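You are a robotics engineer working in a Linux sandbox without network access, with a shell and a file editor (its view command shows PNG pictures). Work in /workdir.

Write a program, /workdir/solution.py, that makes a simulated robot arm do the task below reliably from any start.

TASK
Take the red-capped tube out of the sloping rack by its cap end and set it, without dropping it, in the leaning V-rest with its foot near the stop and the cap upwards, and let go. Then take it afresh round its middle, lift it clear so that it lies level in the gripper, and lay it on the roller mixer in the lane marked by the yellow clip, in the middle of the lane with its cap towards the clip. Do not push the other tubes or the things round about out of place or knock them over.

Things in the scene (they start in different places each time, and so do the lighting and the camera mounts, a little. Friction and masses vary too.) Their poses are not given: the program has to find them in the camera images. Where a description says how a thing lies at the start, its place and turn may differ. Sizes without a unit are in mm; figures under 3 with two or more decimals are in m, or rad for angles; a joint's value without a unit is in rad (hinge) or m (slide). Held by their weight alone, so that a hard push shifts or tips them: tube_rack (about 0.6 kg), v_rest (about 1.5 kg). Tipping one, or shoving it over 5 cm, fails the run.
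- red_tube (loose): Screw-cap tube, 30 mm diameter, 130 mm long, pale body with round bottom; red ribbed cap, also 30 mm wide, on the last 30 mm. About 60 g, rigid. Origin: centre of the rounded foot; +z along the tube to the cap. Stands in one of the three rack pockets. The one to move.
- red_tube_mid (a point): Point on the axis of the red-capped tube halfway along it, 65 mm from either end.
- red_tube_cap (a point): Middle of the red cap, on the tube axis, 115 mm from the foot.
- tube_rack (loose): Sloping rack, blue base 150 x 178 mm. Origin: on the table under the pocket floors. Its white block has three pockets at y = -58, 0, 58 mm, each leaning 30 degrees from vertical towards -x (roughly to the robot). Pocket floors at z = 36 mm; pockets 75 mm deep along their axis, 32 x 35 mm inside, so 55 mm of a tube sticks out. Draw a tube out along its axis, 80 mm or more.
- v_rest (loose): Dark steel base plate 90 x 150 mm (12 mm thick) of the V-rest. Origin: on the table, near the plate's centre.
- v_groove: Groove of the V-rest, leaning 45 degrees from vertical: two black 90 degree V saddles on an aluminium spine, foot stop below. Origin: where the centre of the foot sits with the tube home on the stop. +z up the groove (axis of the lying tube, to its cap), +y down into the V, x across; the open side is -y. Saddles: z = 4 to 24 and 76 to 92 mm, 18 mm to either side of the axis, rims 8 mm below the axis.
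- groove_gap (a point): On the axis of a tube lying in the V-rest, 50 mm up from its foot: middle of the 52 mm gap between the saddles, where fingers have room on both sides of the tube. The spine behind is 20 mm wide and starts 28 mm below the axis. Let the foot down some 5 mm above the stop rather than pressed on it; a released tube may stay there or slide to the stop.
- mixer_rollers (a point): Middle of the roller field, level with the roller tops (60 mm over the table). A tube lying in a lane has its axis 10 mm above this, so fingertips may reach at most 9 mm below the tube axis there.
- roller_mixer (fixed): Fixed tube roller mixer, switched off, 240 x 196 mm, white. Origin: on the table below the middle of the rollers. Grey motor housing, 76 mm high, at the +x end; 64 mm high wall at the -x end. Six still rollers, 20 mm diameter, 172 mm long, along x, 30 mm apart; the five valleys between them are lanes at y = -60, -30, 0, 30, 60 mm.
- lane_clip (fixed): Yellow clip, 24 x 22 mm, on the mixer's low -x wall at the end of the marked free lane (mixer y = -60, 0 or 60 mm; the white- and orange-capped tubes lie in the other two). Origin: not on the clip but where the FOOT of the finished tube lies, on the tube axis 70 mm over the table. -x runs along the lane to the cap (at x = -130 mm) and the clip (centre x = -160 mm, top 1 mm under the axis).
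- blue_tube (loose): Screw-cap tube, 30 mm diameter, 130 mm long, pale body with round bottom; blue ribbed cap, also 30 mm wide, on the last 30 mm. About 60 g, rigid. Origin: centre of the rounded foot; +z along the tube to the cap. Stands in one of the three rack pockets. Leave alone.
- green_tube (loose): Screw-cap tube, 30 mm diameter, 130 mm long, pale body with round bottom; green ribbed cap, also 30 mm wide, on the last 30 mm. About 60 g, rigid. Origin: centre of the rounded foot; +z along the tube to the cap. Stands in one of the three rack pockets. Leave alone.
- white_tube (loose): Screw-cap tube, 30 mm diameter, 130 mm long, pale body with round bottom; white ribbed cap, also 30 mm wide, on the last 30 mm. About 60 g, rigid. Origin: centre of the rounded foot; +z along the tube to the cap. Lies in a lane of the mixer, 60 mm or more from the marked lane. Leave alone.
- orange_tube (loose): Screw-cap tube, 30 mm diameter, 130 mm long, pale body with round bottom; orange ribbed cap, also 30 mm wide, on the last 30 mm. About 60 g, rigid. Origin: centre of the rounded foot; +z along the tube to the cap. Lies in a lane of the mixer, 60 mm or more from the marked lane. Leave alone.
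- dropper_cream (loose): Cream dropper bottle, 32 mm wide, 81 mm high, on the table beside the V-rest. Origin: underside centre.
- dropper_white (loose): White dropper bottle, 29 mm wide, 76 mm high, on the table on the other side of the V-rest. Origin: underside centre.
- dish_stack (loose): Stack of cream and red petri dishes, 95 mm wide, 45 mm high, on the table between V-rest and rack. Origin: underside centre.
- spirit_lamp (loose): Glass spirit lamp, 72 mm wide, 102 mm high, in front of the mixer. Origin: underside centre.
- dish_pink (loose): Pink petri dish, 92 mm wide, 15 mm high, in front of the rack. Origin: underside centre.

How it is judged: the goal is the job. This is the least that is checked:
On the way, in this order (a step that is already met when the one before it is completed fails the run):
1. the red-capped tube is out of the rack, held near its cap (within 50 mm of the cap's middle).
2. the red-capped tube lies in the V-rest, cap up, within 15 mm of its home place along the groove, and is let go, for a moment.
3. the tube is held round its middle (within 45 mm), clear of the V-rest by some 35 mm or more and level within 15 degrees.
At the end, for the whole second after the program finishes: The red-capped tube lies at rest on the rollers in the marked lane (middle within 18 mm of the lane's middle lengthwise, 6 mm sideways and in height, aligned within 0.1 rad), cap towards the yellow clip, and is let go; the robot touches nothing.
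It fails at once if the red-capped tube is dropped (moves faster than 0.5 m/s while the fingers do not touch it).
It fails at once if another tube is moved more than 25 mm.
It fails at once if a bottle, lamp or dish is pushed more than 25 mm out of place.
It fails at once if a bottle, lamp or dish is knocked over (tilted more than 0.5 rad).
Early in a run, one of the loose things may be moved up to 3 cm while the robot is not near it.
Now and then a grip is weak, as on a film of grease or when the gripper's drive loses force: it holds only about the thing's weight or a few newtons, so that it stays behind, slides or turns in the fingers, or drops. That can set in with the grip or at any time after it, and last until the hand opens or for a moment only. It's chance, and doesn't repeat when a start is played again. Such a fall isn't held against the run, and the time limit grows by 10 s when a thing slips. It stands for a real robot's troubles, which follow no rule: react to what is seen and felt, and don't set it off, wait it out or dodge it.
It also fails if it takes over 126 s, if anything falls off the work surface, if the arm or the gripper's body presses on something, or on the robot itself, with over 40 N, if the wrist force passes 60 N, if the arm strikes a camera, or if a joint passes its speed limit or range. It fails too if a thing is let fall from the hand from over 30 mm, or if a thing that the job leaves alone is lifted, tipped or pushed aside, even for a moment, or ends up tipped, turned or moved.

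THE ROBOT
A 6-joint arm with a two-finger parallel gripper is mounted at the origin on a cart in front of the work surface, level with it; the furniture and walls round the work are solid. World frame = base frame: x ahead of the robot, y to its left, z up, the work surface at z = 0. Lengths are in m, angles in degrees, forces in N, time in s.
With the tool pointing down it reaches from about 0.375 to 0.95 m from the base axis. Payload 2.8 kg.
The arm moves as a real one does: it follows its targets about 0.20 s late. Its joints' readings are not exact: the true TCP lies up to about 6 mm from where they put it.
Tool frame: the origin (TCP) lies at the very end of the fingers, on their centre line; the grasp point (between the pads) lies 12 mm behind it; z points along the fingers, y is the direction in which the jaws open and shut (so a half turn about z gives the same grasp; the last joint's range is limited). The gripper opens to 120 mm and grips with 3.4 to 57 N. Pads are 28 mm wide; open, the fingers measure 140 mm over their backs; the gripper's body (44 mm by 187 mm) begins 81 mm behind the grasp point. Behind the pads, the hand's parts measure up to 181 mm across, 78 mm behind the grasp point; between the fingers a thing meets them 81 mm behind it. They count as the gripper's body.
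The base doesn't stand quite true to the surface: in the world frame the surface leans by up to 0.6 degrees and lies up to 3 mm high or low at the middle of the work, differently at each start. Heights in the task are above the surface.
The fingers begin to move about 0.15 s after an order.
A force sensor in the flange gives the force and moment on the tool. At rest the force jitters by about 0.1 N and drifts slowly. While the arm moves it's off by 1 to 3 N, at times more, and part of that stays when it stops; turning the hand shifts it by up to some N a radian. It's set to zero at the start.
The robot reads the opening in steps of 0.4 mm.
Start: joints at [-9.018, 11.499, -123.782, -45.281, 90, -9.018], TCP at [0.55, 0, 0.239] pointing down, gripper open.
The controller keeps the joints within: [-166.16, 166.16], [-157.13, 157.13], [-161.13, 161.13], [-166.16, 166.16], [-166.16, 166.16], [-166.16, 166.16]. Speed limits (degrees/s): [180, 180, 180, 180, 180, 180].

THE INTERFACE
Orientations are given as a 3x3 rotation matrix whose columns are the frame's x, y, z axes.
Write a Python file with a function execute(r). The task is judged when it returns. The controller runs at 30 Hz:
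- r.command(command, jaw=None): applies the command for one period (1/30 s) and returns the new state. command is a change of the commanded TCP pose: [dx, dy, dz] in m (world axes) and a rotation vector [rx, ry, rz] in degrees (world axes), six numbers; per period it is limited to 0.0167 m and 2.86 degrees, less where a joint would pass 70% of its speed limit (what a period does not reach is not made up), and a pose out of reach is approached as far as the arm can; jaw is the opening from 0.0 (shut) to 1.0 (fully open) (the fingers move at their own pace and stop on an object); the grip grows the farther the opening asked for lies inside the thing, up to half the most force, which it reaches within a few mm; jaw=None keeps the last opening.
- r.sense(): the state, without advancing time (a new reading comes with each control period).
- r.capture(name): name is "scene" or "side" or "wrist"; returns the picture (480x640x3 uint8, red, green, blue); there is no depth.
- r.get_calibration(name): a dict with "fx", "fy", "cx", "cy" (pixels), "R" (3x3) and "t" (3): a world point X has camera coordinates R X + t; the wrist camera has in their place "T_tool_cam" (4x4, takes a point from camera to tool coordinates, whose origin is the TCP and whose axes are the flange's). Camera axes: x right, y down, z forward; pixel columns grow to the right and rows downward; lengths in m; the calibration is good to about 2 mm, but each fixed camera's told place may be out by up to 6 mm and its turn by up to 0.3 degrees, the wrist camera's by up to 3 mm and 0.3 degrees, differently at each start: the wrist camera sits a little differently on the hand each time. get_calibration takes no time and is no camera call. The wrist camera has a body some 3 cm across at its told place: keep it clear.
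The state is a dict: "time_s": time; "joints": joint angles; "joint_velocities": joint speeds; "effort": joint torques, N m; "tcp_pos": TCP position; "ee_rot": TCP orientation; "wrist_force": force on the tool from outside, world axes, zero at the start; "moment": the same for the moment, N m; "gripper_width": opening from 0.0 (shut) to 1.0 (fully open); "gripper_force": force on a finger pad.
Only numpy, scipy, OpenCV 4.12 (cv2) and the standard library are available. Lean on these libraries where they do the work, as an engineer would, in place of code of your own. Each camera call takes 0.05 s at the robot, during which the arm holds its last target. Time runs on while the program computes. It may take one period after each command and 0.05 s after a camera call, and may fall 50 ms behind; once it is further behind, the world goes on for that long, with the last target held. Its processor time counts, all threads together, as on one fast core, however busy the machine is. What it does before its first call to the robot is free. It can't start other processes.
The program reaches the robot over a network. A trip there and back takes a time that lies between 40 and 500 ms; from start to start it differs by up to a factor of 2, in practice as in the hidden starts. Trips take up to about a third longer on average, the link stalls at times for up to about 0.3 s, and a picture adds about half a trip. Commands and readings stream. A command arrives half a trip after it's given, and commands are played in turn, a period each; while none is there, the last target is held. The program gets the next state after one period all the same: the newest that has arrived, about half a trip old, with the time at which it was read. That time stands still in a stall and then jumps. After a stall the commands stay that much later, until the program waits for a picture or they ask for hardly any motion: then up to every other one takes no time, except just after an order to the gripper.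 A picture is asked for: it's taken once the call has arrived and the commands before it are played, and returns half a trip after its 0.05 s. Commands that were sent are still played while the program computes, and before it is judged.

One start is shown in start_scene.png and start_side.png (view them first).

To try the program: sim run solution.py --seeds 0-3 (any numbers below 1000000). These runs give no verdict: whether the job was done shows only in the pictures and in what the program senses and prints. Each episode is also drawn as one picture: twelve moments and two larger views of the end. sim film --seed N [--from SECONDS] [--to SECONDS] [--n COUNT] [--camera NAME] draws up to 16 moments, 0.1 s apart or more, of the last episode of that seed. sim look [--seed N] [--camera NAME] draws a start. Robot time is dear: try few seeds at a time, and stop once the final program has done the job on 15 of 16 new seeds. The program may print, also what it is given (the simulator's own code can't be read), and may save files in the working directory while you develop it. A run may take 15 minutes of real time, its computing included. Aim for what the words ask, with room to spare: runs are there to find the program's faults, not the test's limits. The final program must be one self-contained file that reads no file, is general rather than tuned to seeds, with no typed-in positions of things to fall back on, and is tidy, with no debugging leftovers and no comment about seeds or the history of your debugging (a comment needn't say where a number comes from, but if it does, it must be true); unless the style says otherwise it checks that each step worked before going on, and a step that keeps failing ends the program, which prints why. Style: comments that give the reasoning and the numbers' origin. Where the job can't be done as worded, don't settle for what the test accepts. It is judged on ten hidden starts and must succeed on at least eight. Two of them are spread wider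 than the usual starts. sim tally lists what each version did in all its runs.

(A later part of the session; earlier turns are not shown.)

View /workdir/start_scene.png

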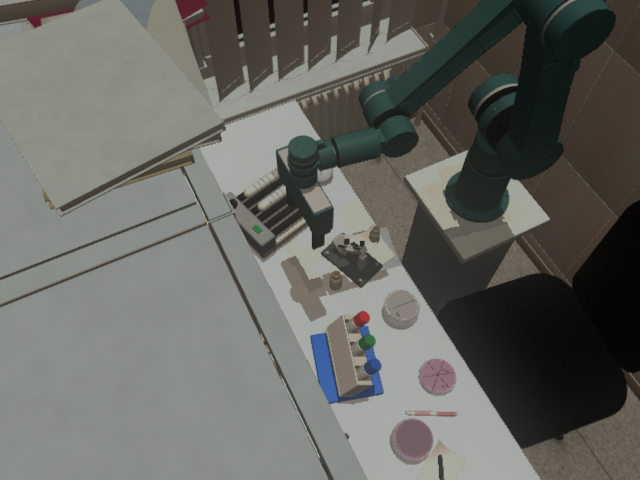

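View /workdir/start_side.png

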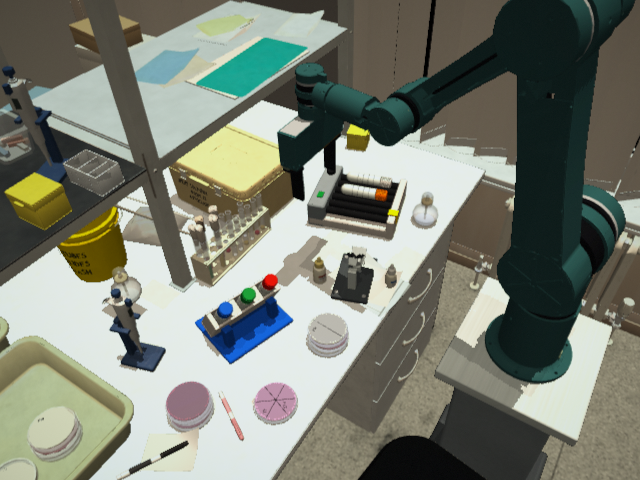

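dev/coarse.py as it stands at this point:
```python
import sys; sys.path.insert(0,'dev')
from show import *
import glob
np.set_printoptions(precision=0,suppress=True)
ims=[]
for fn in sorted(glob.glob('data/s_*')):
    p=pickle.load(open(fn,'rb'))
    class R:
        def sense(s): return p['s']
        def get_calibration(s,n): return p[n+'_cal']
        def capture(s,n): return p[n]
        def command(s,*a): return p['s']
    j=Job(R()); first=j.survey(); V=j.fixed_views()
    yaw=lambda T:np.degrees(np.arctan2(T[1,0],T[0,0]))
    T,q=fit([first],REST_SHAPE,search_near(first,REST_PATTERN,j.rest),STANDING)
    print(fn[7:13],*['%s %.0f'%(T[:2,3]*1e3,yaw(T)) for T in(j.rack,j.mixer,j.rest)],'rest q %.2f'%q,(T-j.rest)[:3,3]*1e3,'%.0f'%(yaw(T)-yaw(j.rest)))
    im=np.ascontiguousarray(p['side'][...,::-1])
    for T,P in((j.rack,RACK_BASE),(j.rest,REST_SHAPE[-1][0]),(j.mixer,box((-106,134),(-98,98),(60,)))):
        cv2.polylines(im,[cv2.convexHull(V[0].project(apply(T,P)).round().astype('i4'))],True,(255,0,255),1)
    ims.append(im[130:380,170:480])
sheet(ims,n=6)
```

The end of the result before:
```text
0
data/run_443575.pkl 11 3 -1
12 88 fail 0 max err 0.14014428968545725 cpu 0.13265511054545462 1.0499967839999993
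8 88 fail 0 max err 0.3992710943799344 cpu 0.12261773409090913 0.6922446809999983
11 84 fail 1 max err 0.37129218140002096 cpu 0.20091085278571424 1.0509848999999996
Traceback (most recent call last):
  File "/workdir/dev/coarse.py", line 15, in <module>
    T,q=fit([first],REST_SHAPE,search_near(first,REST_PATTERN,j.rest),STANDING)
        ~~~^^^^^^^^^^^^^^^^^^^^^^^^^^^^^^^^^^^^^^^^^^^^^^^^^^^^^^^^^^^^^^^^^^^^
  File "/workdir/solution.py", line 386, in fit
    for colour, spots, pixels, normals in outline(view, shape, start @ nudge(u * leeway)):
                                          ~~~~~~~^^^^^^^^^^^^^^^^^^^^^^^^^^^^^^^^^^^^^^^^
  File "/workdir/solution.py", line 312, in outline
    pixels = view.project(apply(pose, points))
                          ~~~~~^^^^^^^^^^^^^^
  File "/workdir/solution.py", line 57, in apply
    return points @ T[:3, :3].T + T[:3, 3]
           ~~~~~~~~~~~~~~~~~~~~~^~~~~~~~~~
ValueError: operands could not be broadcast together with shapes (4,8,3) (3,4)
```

```bash
cd /workdir; sed -i 's/T,q=fit(\[first\],REST_SHAPE,search_near(first,REST_PATTERN,j.rest),STANDING)/T=j.locate("v",first,lambda _:REST_SHAPE,search_near(first,REST_PATTERN,j.rest)); q=fit([first],REST_SHAPE,T,STANDING)[1]/' dev/coarse.py; python3 dev/coarse.py; cat solution.py | sed -n '/^# ---* the job/,$p'
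```

```text
412773 [584. 278.] 27 [ 556. -250.] -6 [484.  18.] 99 rest q 0.89 [-6. -5. -7.] -2
413297 [532. 254.] 27 [ 568. -270.] 0 [480. -42.] 96 rest q 0.96 [-5.  0. -2.] 1
422153 [560. 294.] 6 [ 532. -358.] 12 [460. -18.] 99 rest q 0.90 [-9.  1. -2.] 2
423162 [592. 274.] 3 [ 588. -266.] 12 [500.  14.] 78 rest q 0.94 [-3. -8. -7.] -2
427160 [556. 254.] -27 [ 544. -186.] 15 [576.  46.] 93 rest q 0.96 [-1. -2. -3.] -0
428223 [608. 326.] -9 [ 536. -226.] -12 [536. 130.] 81 rest q 0.81 [ -1. -10.  -1.] -3
428377 [576. 262.] 6 [ 552. -310.] 6 [532. -58.] 99 rest q 0.99 [-2. -2. -2.] -1
430832 [628. 286.] 0 [ 564. -162.] 12 [560.  50.] 96 rest q 0.90 [ -1. -10.  -0.] 1
436037 [544. 294.] 6 [ 540. -230.] 3 [460. -14.] 81 rest q 0.92 [-4. -4. -0.] -0
438929 [576. 282.] 0 [ 548. -222.] -9 [468.  -2.] 90 rest q 0.95 [-6. -0. -2.] -1
439191 [580. 310.] -21 [ 540. -218.] -15 [564.  22.] 78 rest q 0.97 [-3. -3. -5.] -1
439936 [552. 242.] 9 [ 544. -310.] -6 [500. -62.] 99 rest q 0.97 [-2. -9. -6.] 2
442174 [564. 286.] 0 [ 552. -218.] -9 [488.  22.] 90 rest q 0.94 [-6. -4. -4.] -7
444876 [596. 318.] -15 [ 540. -310.] -15 [548.  70.] 72 rest q 0.98 [-1.  0. -3.] 1
444923 [644. 298.] -27 [ 552. -254.] -3 [576. -14.] 87 rest q 0.96 [-0. -3. -1.] -0
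445253 [560. 254.] 3 [ 556. -262.] -9 [488.  -2.] 84 rest q 0.96 [-3.  3. -1.] -2
447546 [592. 214.] -6 [ 568. -258.] 3 [528. -18.] 81 rest q 0.98 [ 0. -1. -2.] 1
448365 [592. 206.] -21 [ 540. -298.] -9 [524.  -6.] 81 rest q 0.99 [-3. -1. -8.] -2
450612 [620. 246.] -27 [ 556. -274.] 3 [484.  30.] 105 rest q 0.96 [-2. -0. -4.] 1
452118 [620. 342.] 21 [ 576. -262.] -3 [572. 114.] 108 rest q 0.96 [-1.  1. -7.] -1
452463 [620. 230.] -6 [ 540. -218.] -15 [472.  50.] 81 rest q 0.93 [ -3. -12.  -3.] -1
454631 [564. 314.] 39 [ 524. -354.] 6 [444.  98.] 90 rest q 0.95 [-3. -0. -5.] -1
455762 [568. 242.] 6 [ 576. -322.] 15 [588. -78.] 75 rest q 0.88 [ -0. -13.  -4.] -1
456343 [616. 250.] -6 [ 548. -306.] 3 [588. -46.] 96 rest q 0.98 [-3. -3. -5.] -0
456497 [596. 302.] 9 [ 580. -286.] 3 [512. -26.] 78 rest q 0.99 [-5. -7. -5.] -1
458497 [608. 194.] 0 [ 564. -258.] -12 [548.  -6.] 90 rest q 0.98 [ 1. -5. -5.] -4
462717 [568. 266.] 24 [ 548. -290.] 3 [580. -38.] 90 rest q 0.95 [-2. -1. -1.] -3
463312 [600. 318.] -12 [ 576. -234.] 6 [500.  -2.] 90 rest q 0.95 [-1. -4. -3.] -8
463567 [644. 286.] -21 [ 552. -362.] 9 [472.  14.] 105 rest q 0.92 [-5.  2. -6.] -1
464094 [544. 286.] 36 [ 576. -278.] 15 [556.   6.] 105 rest q 0.86 [-5. -3. -4.] -3
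464745 [592. 306.] 9 [ 576. -294.] 0 [496. -82.] 75 rest q 0.96 [ 3. -7. -8.] 1
468596 [632. 290.] -15 [ 556. -314.] -3 [492. -26.] 84 rest q 0.94 [-9. -6. -4.] 3
468761 [608. 282.] -6 [ 532. -170.] -9 [552.  66.] 105 rest q 0.97 [-5. -4. -0.] -0
471966 [580. 322.] 15 [ 568. -326.] 12 [508.  86.] 99 rest q 0.97 [ 1.  1. -1.] -2
474089 [604. 310.] 24 [ 536. -274.] -12 [492.  74.] 75 rest q 0.92 [-6. -3. -8.] 1
476528 [604. 238.] -6 [ 580. -254.] -18 [504.  18.] 75 rest q 0.97 [-6. -3. -5.] -0
# ---------------------------------------------------------------------------- the job

# Cap grip: at 60 degrees to the tube the hand stands upright at the rack and nearly so at the
# V-rest, and the camera sees past the tube.  The pads cover the cap with 25 mm to spare for a
# slide.  Middle grip: as near the tube's balance as the 28 mm pads fit between the saddles, the
# tips 5.5 mm past the axis; they come out some 1.5 mm deeper, and the rollers allow 9.
CAP_GRIP = grasp(108, 12, 60)
MIDDLE_GRIP = grasp(59, 5.5, 0)
# Grips for a fallen tube, best first, as arguments of grasp().  All keep the fingertips off the
# table and the saddles; the last two suit a tube that leans on something.
CAP_END_GRIPS = [(108, 7, 0), (108, 6, 25), (108, 3, 45)]
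MIDDLE_GRIPS = [(59, 7, 0), (72, 7, 0), (45, 7, 0), (88, 7, 0)]
OTHER_GRIPS = [(55, 6, 25), (55, 3, 45), (30, 7, 0), (108, 12, 60), (108, 12, 90)]

NARROW = 46  # 8 mm a side round the tube, and 10 mm from the fingers' backs to the next tube
TIGHT = 38  # for a fallen tube, which tends to roll up against something
SQUEEZE = 18  # far enough inside the tube for full force, and for its loss to show
STANDING = (5, 5, 5, 0.1, 0.1, 3)  # leeway of a thing standing on the table
GOOD_FIT = 0.5  # support; true fits reach about 0.9, less if partly covered, false ones 0.2
OVER_ALL = 0.180  # the tallest things, the tubes in the rack, end at 0.155
OVER_REST = 0.135  # away from the rack it is the V-rest, at 0.115
REST_FLOOR, MIXER_FLOOR = 28, 10  # from the tube's axis down to the spine, and to the rollers
WORKSPACE = (0.36, 0.76), (-0.55, 0.55)  # the table within the arm's reach, short of the shelves
MOST_SETBACKS = 6


def refined(view, shape, pose):
    """A station's pose after a closer look; the pose as it was if that shows too little of it."""
    closer, quality = fit([view], shape, pose, STANDING)
    return closer if quality >= GOOD_FIT else pose


def hand_points():
    """Points over the open fingers, the gripper's underside and the camera, in the tool frame."""
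    return np.vstack([box((-14, 0, 14), np.r_[-10, 0, TIGHT, TIGHT + 10] - TIGHT / 2,
                          range(-90, 1, 10)),
                      box((-22, 0, 22), np.linspace(-94, 94, 13), (-90, -120)),
                      box((57, 97), (-15, 25), (-143,))])


def clearance(points, frame, corners):
    """Least distance (m) from the points to a box given by its corners in its own frame."""
    local = apply(inverse(frame), points)
    outside = np.maximum(corners.min(0) - local, local - corners.max(0))
    return (np.linalg.norm(np.maximum(outside, 0), axis=1) + np.minimum(outside.max(1), 0)).min()


class Job:
    def __init__(self, robot):
        self.robot, self.arm = robot, Arm(robot)
        self.lens = robot.get_calibration("wrist")
        self.mount = np.array(self.lens["T_tool_cam"])
        self.rack = self.rest = self.mixer = self.lane = None
        self.unknown = {"rack", "V-rest", "mixer"}
        self.tool = None  # the tool's pose at the last wrist picture
        self.taken = None  # the grip as it was taken: the tool's pose in the tube's frame
        self.held = None  # the tube's pose in the tool frame, as last measured
        self.rested = False  # whether the tube has been seen lying free in the V-rest
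        self.not_in = set()  # where a close look has failed to find it since it was last held

    # ---- pictures

    def fixed_views(self):
        views = []
        for name in ("side", "scene"):
            lens, to_camera = self.robot.get_calibration(name), np.eye(4)
            to_camera[:3, :3], to_camera[:3, 3] = lens["R"], lens["t"]
            views.append(View(self.robot.capture(name), lens, inverse(to_camera)))
        return views

    def wrist_view(self, image, tool, fingers=True):
        """A wrist picture with the gripper's body masked out, and the fingers unless told not."""
        view = View(image, self.lens, tool @ self.mount)
        view.hidden[415:] = 1
        for points, _ in finger_shape(self.arm.width()) if fingers else []:
            carrier = box((-16, 16), points[0, 1] / MM + np.sign(points[0, 1]) * np.array([0, 90]),
                          (-84, -70))
            view.hide(apply(tool, points), 9)
            view.hide(apply(tool, carrier))
        return view

    def look(self):
        """Take a wrist picture with the arm at rest, so that its readings say from where."""
        image = self.robot.capture("wrist")
        self.arm.step()
        if not self.arm.at_rest():
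            self.arm.settle()
            image = self.robot.capture("wrist")
            self.arm.step()
        self.tool = self.arm.pose()
        return self.wrist_view(image, self.tool)

    def calibrate(self, views):
        """Correct the wrist camera's place by the fingers, whose place in the tool is known."""
        own = [View(view.image, self.lens, self.mount) for view in views]
        for view in own:
            view.hidden[370:] = 1
        offset, quality = fit(own, finger_shape(FULL_OPENING), np.eye(4), (3, 3, 3, 0, 0, 0.1))
        if quality < GOOD_FIT:
            raise GiveUp("the fingers are not where the wrist camera should see them")
        self.mount = inverse(offset) @ self.mount

    def locate(self, name, view, shape_at, guesses):
        """Fit a station from one guess after another, until one is plainly right.

        `shape_at` gives the shape for a guess: the red tube's pocket and the clip's lane vary.
        """
        best = 0, None
        for guess in guesses[:20]:
            pose, quality = fit([view], shape_at(guess), guess, STANDING)
            best = max(best, (quality, pose), key=lambda result: result[0])
            if quality > 0.8:
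                break
        if best[0] < GOOD_FIT:
            self.unknown.add(name)
            raise Setback(f"the {name} was not recognised (support {best[0]:.2f})")
        return best[1]

    def look_holding(self, screen=None):
        """Take a wrist picture, measure the tube's pose in the hand and mask the tube out.

        `screen` is a solid that may hide part of the tube.  The fingers can't: the camera lies
        between the planes of the pads.
        """
        self.arm.faltered = False
        view = self.look()
        own = self.wrist_view(view.image, np.eye(4), fingers=False)
        if screen is not None:
            own.hide(apply(inverse(self.tool), screen))
        leeway = (0.5, 3, 3, 3, 0.3, 0)  # the pads leave it free only in their own plane
        held, quality = fit_tube([own], [self.held], leeway)
        if quality < 0.75:  # it has moved: try every turn, with the cap on the ray to its picture
            guesses = [held]
            for ray, distance in own.red_spots()[:1]:
                for scale, angle in itertools.product(np.arange(0.7, 1.15, 0.04), range(-90, 91, 4)):
                    guess = inverse(self.taken) @ turn("x", angle)
                    guess[:3, 3] += (own.eye + ray * distance * scale) * [1, 0, 1] \
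                        - on_axis(guess, CAP_MIDDLE)
                    _, off, along = apply(inverse(guess), np.array([0, 0, -12 * MM])) / MM
                    if abs(off) < 18 and 0 < along < 145:  # it must still be between the pads
                        guesses.append(guess)
            held, quality = fit_tube([own], guesses, leeway)
        if quality < GOOD_FIT:
            raise Setback("the tube was not recognised in the hand")
        self.held = held
        view.hide(apply(self.tool @ held, TUBE), 9)
        return view

    def droop(self):
        """Degrees by which the tube has turned in the hand; positive is foot down."""
        _, y, z = (self.taken @ self.held)[:3, 2]
        return np.degrees(np.arctan2(-y, z))

    def grip_is_sound(self):
        slid = np.linalg.norm(apply(self.taken @ self.held, np.array([0, 0, 85 * MM]))
                              - [0, 0, 85 * MM])
        return self.arm.firm() and slid < 8 * MM and abs(self.droop()) < 8

    # ---- moves

    def travel(self, goal, height=OVER_ALL):
        """Go to a pose with the fingers, and the tube if they hold it, kept above `height`."""
        arm = self.arm
        for end in (arm.target, goal):
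            lowest = end[2, 3]
            if arm.holding:
                lowest = min(lowest, apply(end @ self.held, TUBE)[:, 2].min())
            above = shift(z=max(height - lowest, 0) / MM) @ end
            if arm.path(above) is None and reachable(above):
                # The short way round would overwind the last joint, so go round by its middle.
                arm.move(shift(*blend(arm.target, above, 0.5)[:3, 3] / MM + [30, 0, 30]) @ DOWN)
            arm.move(above)
        arm.go(goal)

    def grip(self, tube, grip, opening=NARROW):
        """Advance the last stretch, shut the jaws and check that they have the tube firmly."""
        arm = self.arm
        arm.set_jaws(opening)
        arm.move(tube @ grip, speed=0.07, guard=7, dwell=0.3)
        arm.set_jaws(SQUEEZE)
        if not 27 < arm.width() < 34:
            raise Setback(f"the jaws shut to {arm.width():.0f} mm, not on the 30 mm tube")
        if not arm.firm():
            raise Setback("the grip is weak")
        arm.holding, self.taken, self.held = True, grip, inverse(grip)
        self.not_in.clear()

    def release(self):
        """Open the jaws a little and draw the fingers straight back."""
        arm = self.arm
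        arm.holding = False
        arm.set_jaws(max(NARROW, arm.width()))
        if arm.target[2, 3] < OVER_ALL:
            arm.move(arm.target @ shift(z=-45), speed=0.12)

    def poised(self, seat, share=1.0):
        """Tube pose with its low end in the seat and `share` of its droop still to be undone."""
        pivot = shift(z=15) if self.droop() > 0 else shift(y=15, z=130)
        return seat @ pivot @ turn("x", share * self.droop()) @ inverse(pivot)

    def over(self, seat, height):
        """Tool pose, turned as for the grip that was taken, `height` mm above the seat."""
        return shift(z=height) @ self.poised(seat) @ inverse(self.held)

    def swing_in(self, seat, floor):
        """Bring the tube by sight to 3 mm above its seat.

        A tube that has turned in the hand goes in low end first and is then swung down about
        that end.  This works whether the grip has firmed up again or still lets it dangle.  The
        hand follows the swing for 30 degrees at most; for the rest the tube turns in the pads.
        `floor` is how far (mm) below the tube's axis the fingertips would meet something.
        """
        droop = self.droop()
        pads = shift(z=apply(inverse(self.held), np.array([0, 0, -10 * MM]))[2] / MM)

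        def tool(share, follow):
            held = self.held @ pads @ turn("x", (share - 1) * (droop - follow)) @ inverse(pads)
            return self.poised(seat, share) @ inverse(held)

        options = [np.clip(droop, -most, most) for most in (30, 20, 10)]
        follow = next((angle for angle in options if reachable(tool(0, angle))), 0)
        tips = apply(inverse(seat) @ tool(0, follow), box((-14, 14), (0,), (0,)))[:, 1] / MM
        short = shift(z=3 + max(tips.max() - floor, 0))
        for share in np.linspace(1, 0, 2 + int(abs(droop) / 15)) if abs(droop) > 3 else [0]:
            self.arm.move(short @ tool(share, follow), speed=0.05, guard=12)
        self.arm.settle()

    def set_down(self, seat, floor):
        """Set the tube into its seat, the last millimetres by touch, and let go."""
        self.swing_in(seat, floor)
        if self.arm.faltered:  # the tube may have moved in the hand since it was measured
            self.look_holding()
            self.swing_in(seat, floor)
        if not self.arm.touch_down(8):
            # A weak grip passes on no force: the fingers just slide over the seated tube.
            self.look_holding()
            gap = on_axis(self.tool @ self.held, TUBE_MIDDLE) - on_axis(seat, TUBE_MIDDLE)
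            if abs(gap @ seat[:3, 1]) > 3.5 * MM:
                raise Setback("no support was felt or seen under the tube")
        self.release()

    # ---- steps

    def survey(self):
        """Find roughly those stations that are not known: all at first, later one that was lost."""
        views = self.fixed_views() + [self.look()]
        # The rack leans, and the mixer's clip end points, roughly towards the robot, and the
        # V-rest lies across; the arm could not serve them turned further than this.
        if "rack" in self.unknown:
            self.rack = search(views, RACK_PATTERN, *WORKSPACE, (-75, 75))[0]
        if "mixer" in self.unknown:
            self.mixer = search(views, MIXER_PATTERN, *WORKSPACE, (-60, 60))[0]
        if "V-rest" in self.unknown:
            for view in views:  # the rollers are as dark as the V-rest's plate
                view.hide(apply(self.mixer, box((-106, 134), (-98, 98), (40, 76))))
            self.rest = search(views, REST_PATTERN, *WORKSPACE, (30, 150))[0]
        self.unknown.clear()
        return views[-1]

    def study_mixer(self, first):
        """Read the lane now: the mixer never moves, and a tube in the hand would hide the clip."""
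        self.travel(self.mixer @ shift(-35, 0, 190) @ DOWN)
        view = self.look()
        self.calibrate([first, view])
        view = self.wrist_view(view.image, self.tool)
        yellow = view.mask("yellow")

        def lane_at(mixer):
            return max(LANES, key=lambda y: amount(
                view, yellow, apply(mixer, patch((-107, -83), (y - 10, y + 10), 69))))

        self.mixer = self.locate("mixer", view, lambda guess: mixer_shape(lane_at(guess)),
                                 search_near(view, MIXER_PATTERN, self.mixer))
        lane = lane_at(self.mixer)
        if amount(view, yellow, apply(self.mixer, patch((-101, -89), (lane - 6, lane + 6), 69))) < 0.5:
            raise Setback("the yellow clip was not seen")
        self.lane = lane

    def take_from_rack(self):
        arm = self.arm
        arm.opening = NARROW
        self.travel(self.rack @ POCKETS[1] @ CAP_GRIP @ shift(x=-35, z=-100))
        view = self.look()
        red = view.mask("red")

        def pocket_at(rack):
            return max(POCKETS, key=lambda P: amount(view, red, apply(rack @ P, rings((6, 120)))))

        self.rack = self.locate("rack", view, lambda guess: rack_shape(pocket_at(guess)),
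                                search_near(view, RACK_PATTERN, self.rack))
        pocket = pocket_at(self.rack)

        arm.go(self.rack @ pocket @ CAP_GRIP @ shift(x=-20, z=-55))
        view = self.look()
        self.rack = refined(view, rack_shape(pocket), self.rack)
        # The tube has play in its pocket, so the cap itself has the last word.
        tube, quality = fit([view], [(CAP, "red")], self.rack @ pocket, (2, 1, 0.2, 0, 0, 0), (5, 2))
        if quality < GOOD_FIT:
            self.not_in.add("rack")
            raise Setback("the red cap is not in its pocket")
        arm.move(tube @ CAP_GRIP @ shift(z=-45))
        self.grip(tube, CAP_GRIP)

        # The tube is lifted off the pocket's wall first, so as not to drag the light rack, and the
        # grip is checked while the pocket can still take the tube back.
        try:
            arm.move(tube @ shift(y=-2, z=3) @ CAP_GRIP, speed=0.02, guard=12)
            arm.go(tube @ shift(y=-2, z=45) @ CAP_GRIP, speed=0.08, guard=12)
            self.look_holding(apply(self.rack, POCKET_ROOF))
            if not self.grip_is_sound():
                raise Setback("the tube does not sit firmly in the fingers")
        except Setback:
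            if arm.holding:
                drawn = apply(inverse(tube), (arm.target @ self.held)[:3, 3])[2] / MM
                arm.go(shift(*tube[:3, 2] * min(2 - drawn, 0)) @ arm.target, speed=0.05, guard=8)
                self.release()
            raise
        arm.move(tube @ shift(y=-2, z=110) @ CAP_GRIP, speed=0.12, guard=12)

    def rest_seat(self):
        return self.rest @ GROOVE @ shift(z=6)

    def set_in_rest(self):
        # The first look is from clear above the V-rest, in case it has been moved, and from
        # aside, so that the tube in the hand does not hide the saddles.
        self.travel(self.rest @ shift(45, -55, 95) @ GROOVE @ CAP_GRIP)
        view = self.look_holding()
        self.rest = self.locate("V-rest", view, lambda _: REST_SHAPE,
                                search_near(view, REST_PATTERN, self.rest))
        self.travel(self.over(self.rest_seat(), 25), OVER_REST)
        self.rest = refined(self.look_holding(), REST_SHAPE, self.rest)
        self.set_down(self.rest_seat(), REST_FLOOR)

    def take_from_rest(self):
        arm = self.arm
        arm.opening = NARROW
        self.travel(self.rest @ GROOVE @ MIDDLE_GRIP @ shift(z=-55))
        view = self.look()
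        bare = self.wrist_view(view.image, self.tool)
        view.hide(apply(self.rest @ GROOVE, rings((15, 0), (15, 140))), 9)
        self.rest = refined(view, REST_SHAPE, self.rest)
        home = self.rest @ GROOVE
        tube, quality = fit_tube([bare], [home @ shift(z=z) for z in (0, 5, 10)],
                                 (0.5, 0.1, 5, 0, 0, 0))
        up_the_groove = apply(inverse(home), tube[:3, 3])[2] / MM
        if quality < GOOD_FIT or abs(up_the_groove) > 12:
            self.not_in.add("V-rest")
            raise Setback("the tube is not lying at home in the V-rest")
        self.rested = True
        self.grip(tube, shift(z=-up_the_groove) @ MIDDLE_GRIP)

        # Straight up is out of the saddles and away from the stop.  The grip is checked there.
        arm.go(shift(z=30) @ arm.target, speed=0.08, guard=12)
        self.look_holding()
        if not self.grip_is_sound():
            self.set_down(self.rest_seat(), REST_FLOOR)
            raise Setback("the tube does not sit firmly in the fingers")

    def lane_seat(self):
        return self.mixer @ in_lane(self.lane)

    def lay_on_mixer(self):
        arm = self.arm
        beyond_rack = (arm.target[:3, 3] - self.rack[:3, 3]) @ (self.mixer - self.rack)[:3, 3] \
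            > 0.2 * np.linalg.norm((self.mixer - self.rack)[:3, 3])
        self.travel(self.over(self.lane_seat(), 40), OVER_REST if beyond_rack else OVER_ALL)
        self.mixer = refined(self.look_holding(), mixer_shape(self.lane), self.mixer)
        arm.move(self.over(self.lane_seat(), 25))
        self.set_down(self.lane_seat(), MIXER_FLOOR)

        seat = self.lane_seat()
        arm.opening = FULL_OPENING
        arm.go(shift(z=110) @ seat @ grasp(90, 0, 0))
        tube, quality = fit_tube([self.look()], [seat @ shift(z=z) for z in range(-20, 21, 5)],
                                 (3, 1, 5, 0.3, 2, 0))
        across, _, along = apply(inverse(seat), on_axis(tube, TUBE_MIDDLE)) / MM - [0, 0, TUBE_MIDDLE]
        if quality < GOOD_FIT or abs(across) > 4 or abs(along) > 10:
            raise Setback("the tube is not lying in the middle of its lane")
        print(f"done: the tube lies {along:+.1f} mm along and {across:+.1f} mm across "
              "from the middle of the marked lane")

    # ---- after a setback

    def look_down_at(self, point, aside=0):
        """A picture with the point clear of the fingers, from within reach and off the shelves."""
        self.arm.opening = FULL_OPENING
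        x = np.clip(point[0] / MM - 35, 420, 620)
        self.travel(shift(x, point[1] / MM + aside, 215) @ DOWN)
        return self.look()

    def cap_sightings(self):
        """Yield rough places of the red cap, trying the pictures that cost least time first."""
        def places(view):
            for ray, distance in view.red_spots():
                # The patch's size tells the distance only roughly; the cap can't be under the
                # table or above the rack's tubes.
                nearest, farthest = (np.array([0.14, 0.015]) - view.eye[2]) / min(ray[2], -0.01)
                place = view.eye + ray * np.clip(distance, nearest, farthest)
                if 0.7 * nearest < distance < 1.7 * farthest and 0.3 < place[0] < 0.8 \
                        and abs(place[1]) < 0.7:
                    yield place

        yield from places(self.look_down_at(self.arm.target[:3, 3]))
        for view in self.fixed_views():
            yield from places(view)
        for station in (self.rack, self.rest, self.mixer):
            yield from places(self.look_down_at(station[:3, 3]))

    def find_tube(self):
        """Find the tube wherever it is, and return the step that takes it from there."""
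        for place in self.cap_sightings():
            for name, seat, take in ([("rack", self.rack @ P, self.take_from_rack) for P in POCKETS]
                                     + [("V-rest", self.rest @ GROOVE, self.take_from_rest)]):
                near = np.linalg.norm(on_axis(seat, CAP_MIDDLE) - place) < 30 * MM
                if near and name not in self.not_in:
                    return take
            tube = self.measure_loose(place)
            if tube is not None:
                return lambda: self.take_loose(tube)
        raise Setback("the tube was not found")

    def measure_loose(self, place):
        """The pose of a tube lying anyhow near the place, from two pictures; None if not there."""
        views = [self.look_down_at(place, aside) for aside in (-40, 40)]
        caps = []
        for (a, _), (b, _) in itertools.product(*(view.red_spots()[:3] for view in views)):
            s, t = np.linalg.lstsq(np.c_[a, -b], views[1].eye - views[0].eye, rcond=None)[0]
            ends = views[0].eye + s * a, views[1].eye + t * b
            if np.linalg.norm(ends[0] - ends[1]) < 8 * MM and 0 < ends[0][2] < 0.17:
                caps.append(np.mean(ends, 0))
        if not caps:
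            return None
        guesses = [shift(*caps[0] / MM) @ turn("z", yaw) @ leaning(lean) @ shift(z=-CAP_MIDDLE)
                   for yaw in range(0, 360, 5) for lean in (90, 80, 100, 68, 112, 55, 125, 40, 25)]
        guesses = [tube for tube in guesses if on_axis(tube, 15)[2] > 0]
        guesses.sort(key=lambda tube: -tally(views[:1], GRADUATIONS, tube, 4)[0])
        leeway = (5, 5, 5, 8, 8, 0)
        tube, _ = fit_tube(views, guesses[:100], leeway)
        tube, quality = fit_tube(views, [tube], leeway)  # from a coarse guess it takes two goes
        return tube if quality >= GOOD_FIT else None

    def take_loose(self, tube):
        """Pick up a fallen tube with the best grip that leaves the hand room."""
        arm = self.arm

        def levelled(tube):
            x, y, z = tube[:3, 2]
            return (shift(*tube[:3, 3] / MM) @ turn("z", np.degrees(np.arctan2(y, x)))
                    @ leaning(np.degrees(np.arccos(z))))

        solids = [(np.eye(4), box((705, 1200), (-900, 900), (0, 900))), (self.rack, RACK_BASE), (self.rack @ POCKETS[1], box((-84, 84), (-28, 24), (-35, 77))),
                  (self.rack @ POCKETS[1], box((-73, 73), (-15, 15), (77, 130))),
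                  (self.rest, box((-75, 75), (-45, 45), (0, 12))),
                  (self.rest, box((-55, 50), (-10, 10), (0, 45))),
                  (self.rest @ GROOVE, box((-18, 18), (10, 40), (-8, 94))),
                  (self.rest @ GROOVE, box((-18, 18), (-14, 40), (-8, 0))),
                  (self.mixer, box((-106, 134), (-98, 98), (0, 58))),
                  (self.mixer, box((86, 134), (-98, 98), (0, 90)))]
        solids += [(self.mixer, box((-70, 70), (y - 15, y + 15), (58, 85)))
                   for y in LANES if y != self.lane]

        def room(grip):
            tool = tube @ grip
            if not reachable(tool, tool @ shift(z=-60), shift(z=120) @ tool) or tool[2, 2] > -0.6:
                return -1
            points = np.vstack([apply(tool @ shift(z=-back), hand_points()) for back in (0, 30, 60)])
            return min(clearance(points, *solid) for solid in solids)

        tube = levelled(tube)
        first, second = (MIDDLE_GRIPS, CAP_END_GRIPS) if self.rested else (CAP_END_GRIPS, MIDDLE_GRIPS)
        grips = [grasp(*g) @ turn("z", flip) for flip in (0, 180) for g in first + second + OTHER_GRIPS]
        grip = max(grips, key=lambda g: min(room(g), 4 * MM))  # the first of those with 4 mm
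        if room(grip) < -2 * MM:
            raise GiveUp("the tube has fallen where the hand can't get at it")

        arm.opening = TIGHT
        self.travel(tube @ grip @ shift(z=-60))
        view = self.look()
        # It may have rolled on meanwhile.  One picture tells its height badly, so that is kept.
        tube, quality = fit_tube([view], [tube @ shift(x=x) for x in range(-20, 21, 4)],
                                 (5, 0.5, 5, 0.3, 3, 0))
        if quality < GOOD_FIT:
            raise Setback("the tube is no longer where it was found")
        tube = levelled(tube)
        arm.move(tube @ grip @ shift(z=-35))
        self.grip(tube, grip, TIGHT)
        arm.move(arm.target @ shift(z=-40), speed=0.08, guard=12)

    def fit_for_mixer(self):
        """Whether the tube has been in the V-rest and is now held square on round its middle."""
        return (self.rested and abs(self.taken[2, 3] / MM - TUBE_MIDDLE) < 25
                and self.taken[1, 2] > 0.99 and reachable(self.lane_seat() @ self.taken))

    def run(self):
        first = self.survey()
        take, setbacks = self.take_from_rack, 0
        while True:
            try:
                if self.unknown:
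                    self.survey()
                if self.lane is None:
                    self.study_mixer(first)
                if not self.arm.holding:
                    if take is None:
                        self.release()
                        take = self.find_tube()
                    take()
                if self.fit_for_mixer():
                    self.lay_on_mixer()
                    return
                self.set_in_rest()
                take = self.take_from_rest
            except Setback as reason:
                print(f"setback at {self.arm.state['time_s']:.0f} s: {reason}")
                take, setbacks = None, setbacks + 1
                if setbacks > MOST_SETBACKS:
                    raise GiveUp(f"{setbacks} setbacks, the last being that {reason}") from reason


def execute(r):
    try:
        Job(r).run()
    except GiveUp as reason:
        print(f"stopped: {reason}")
```

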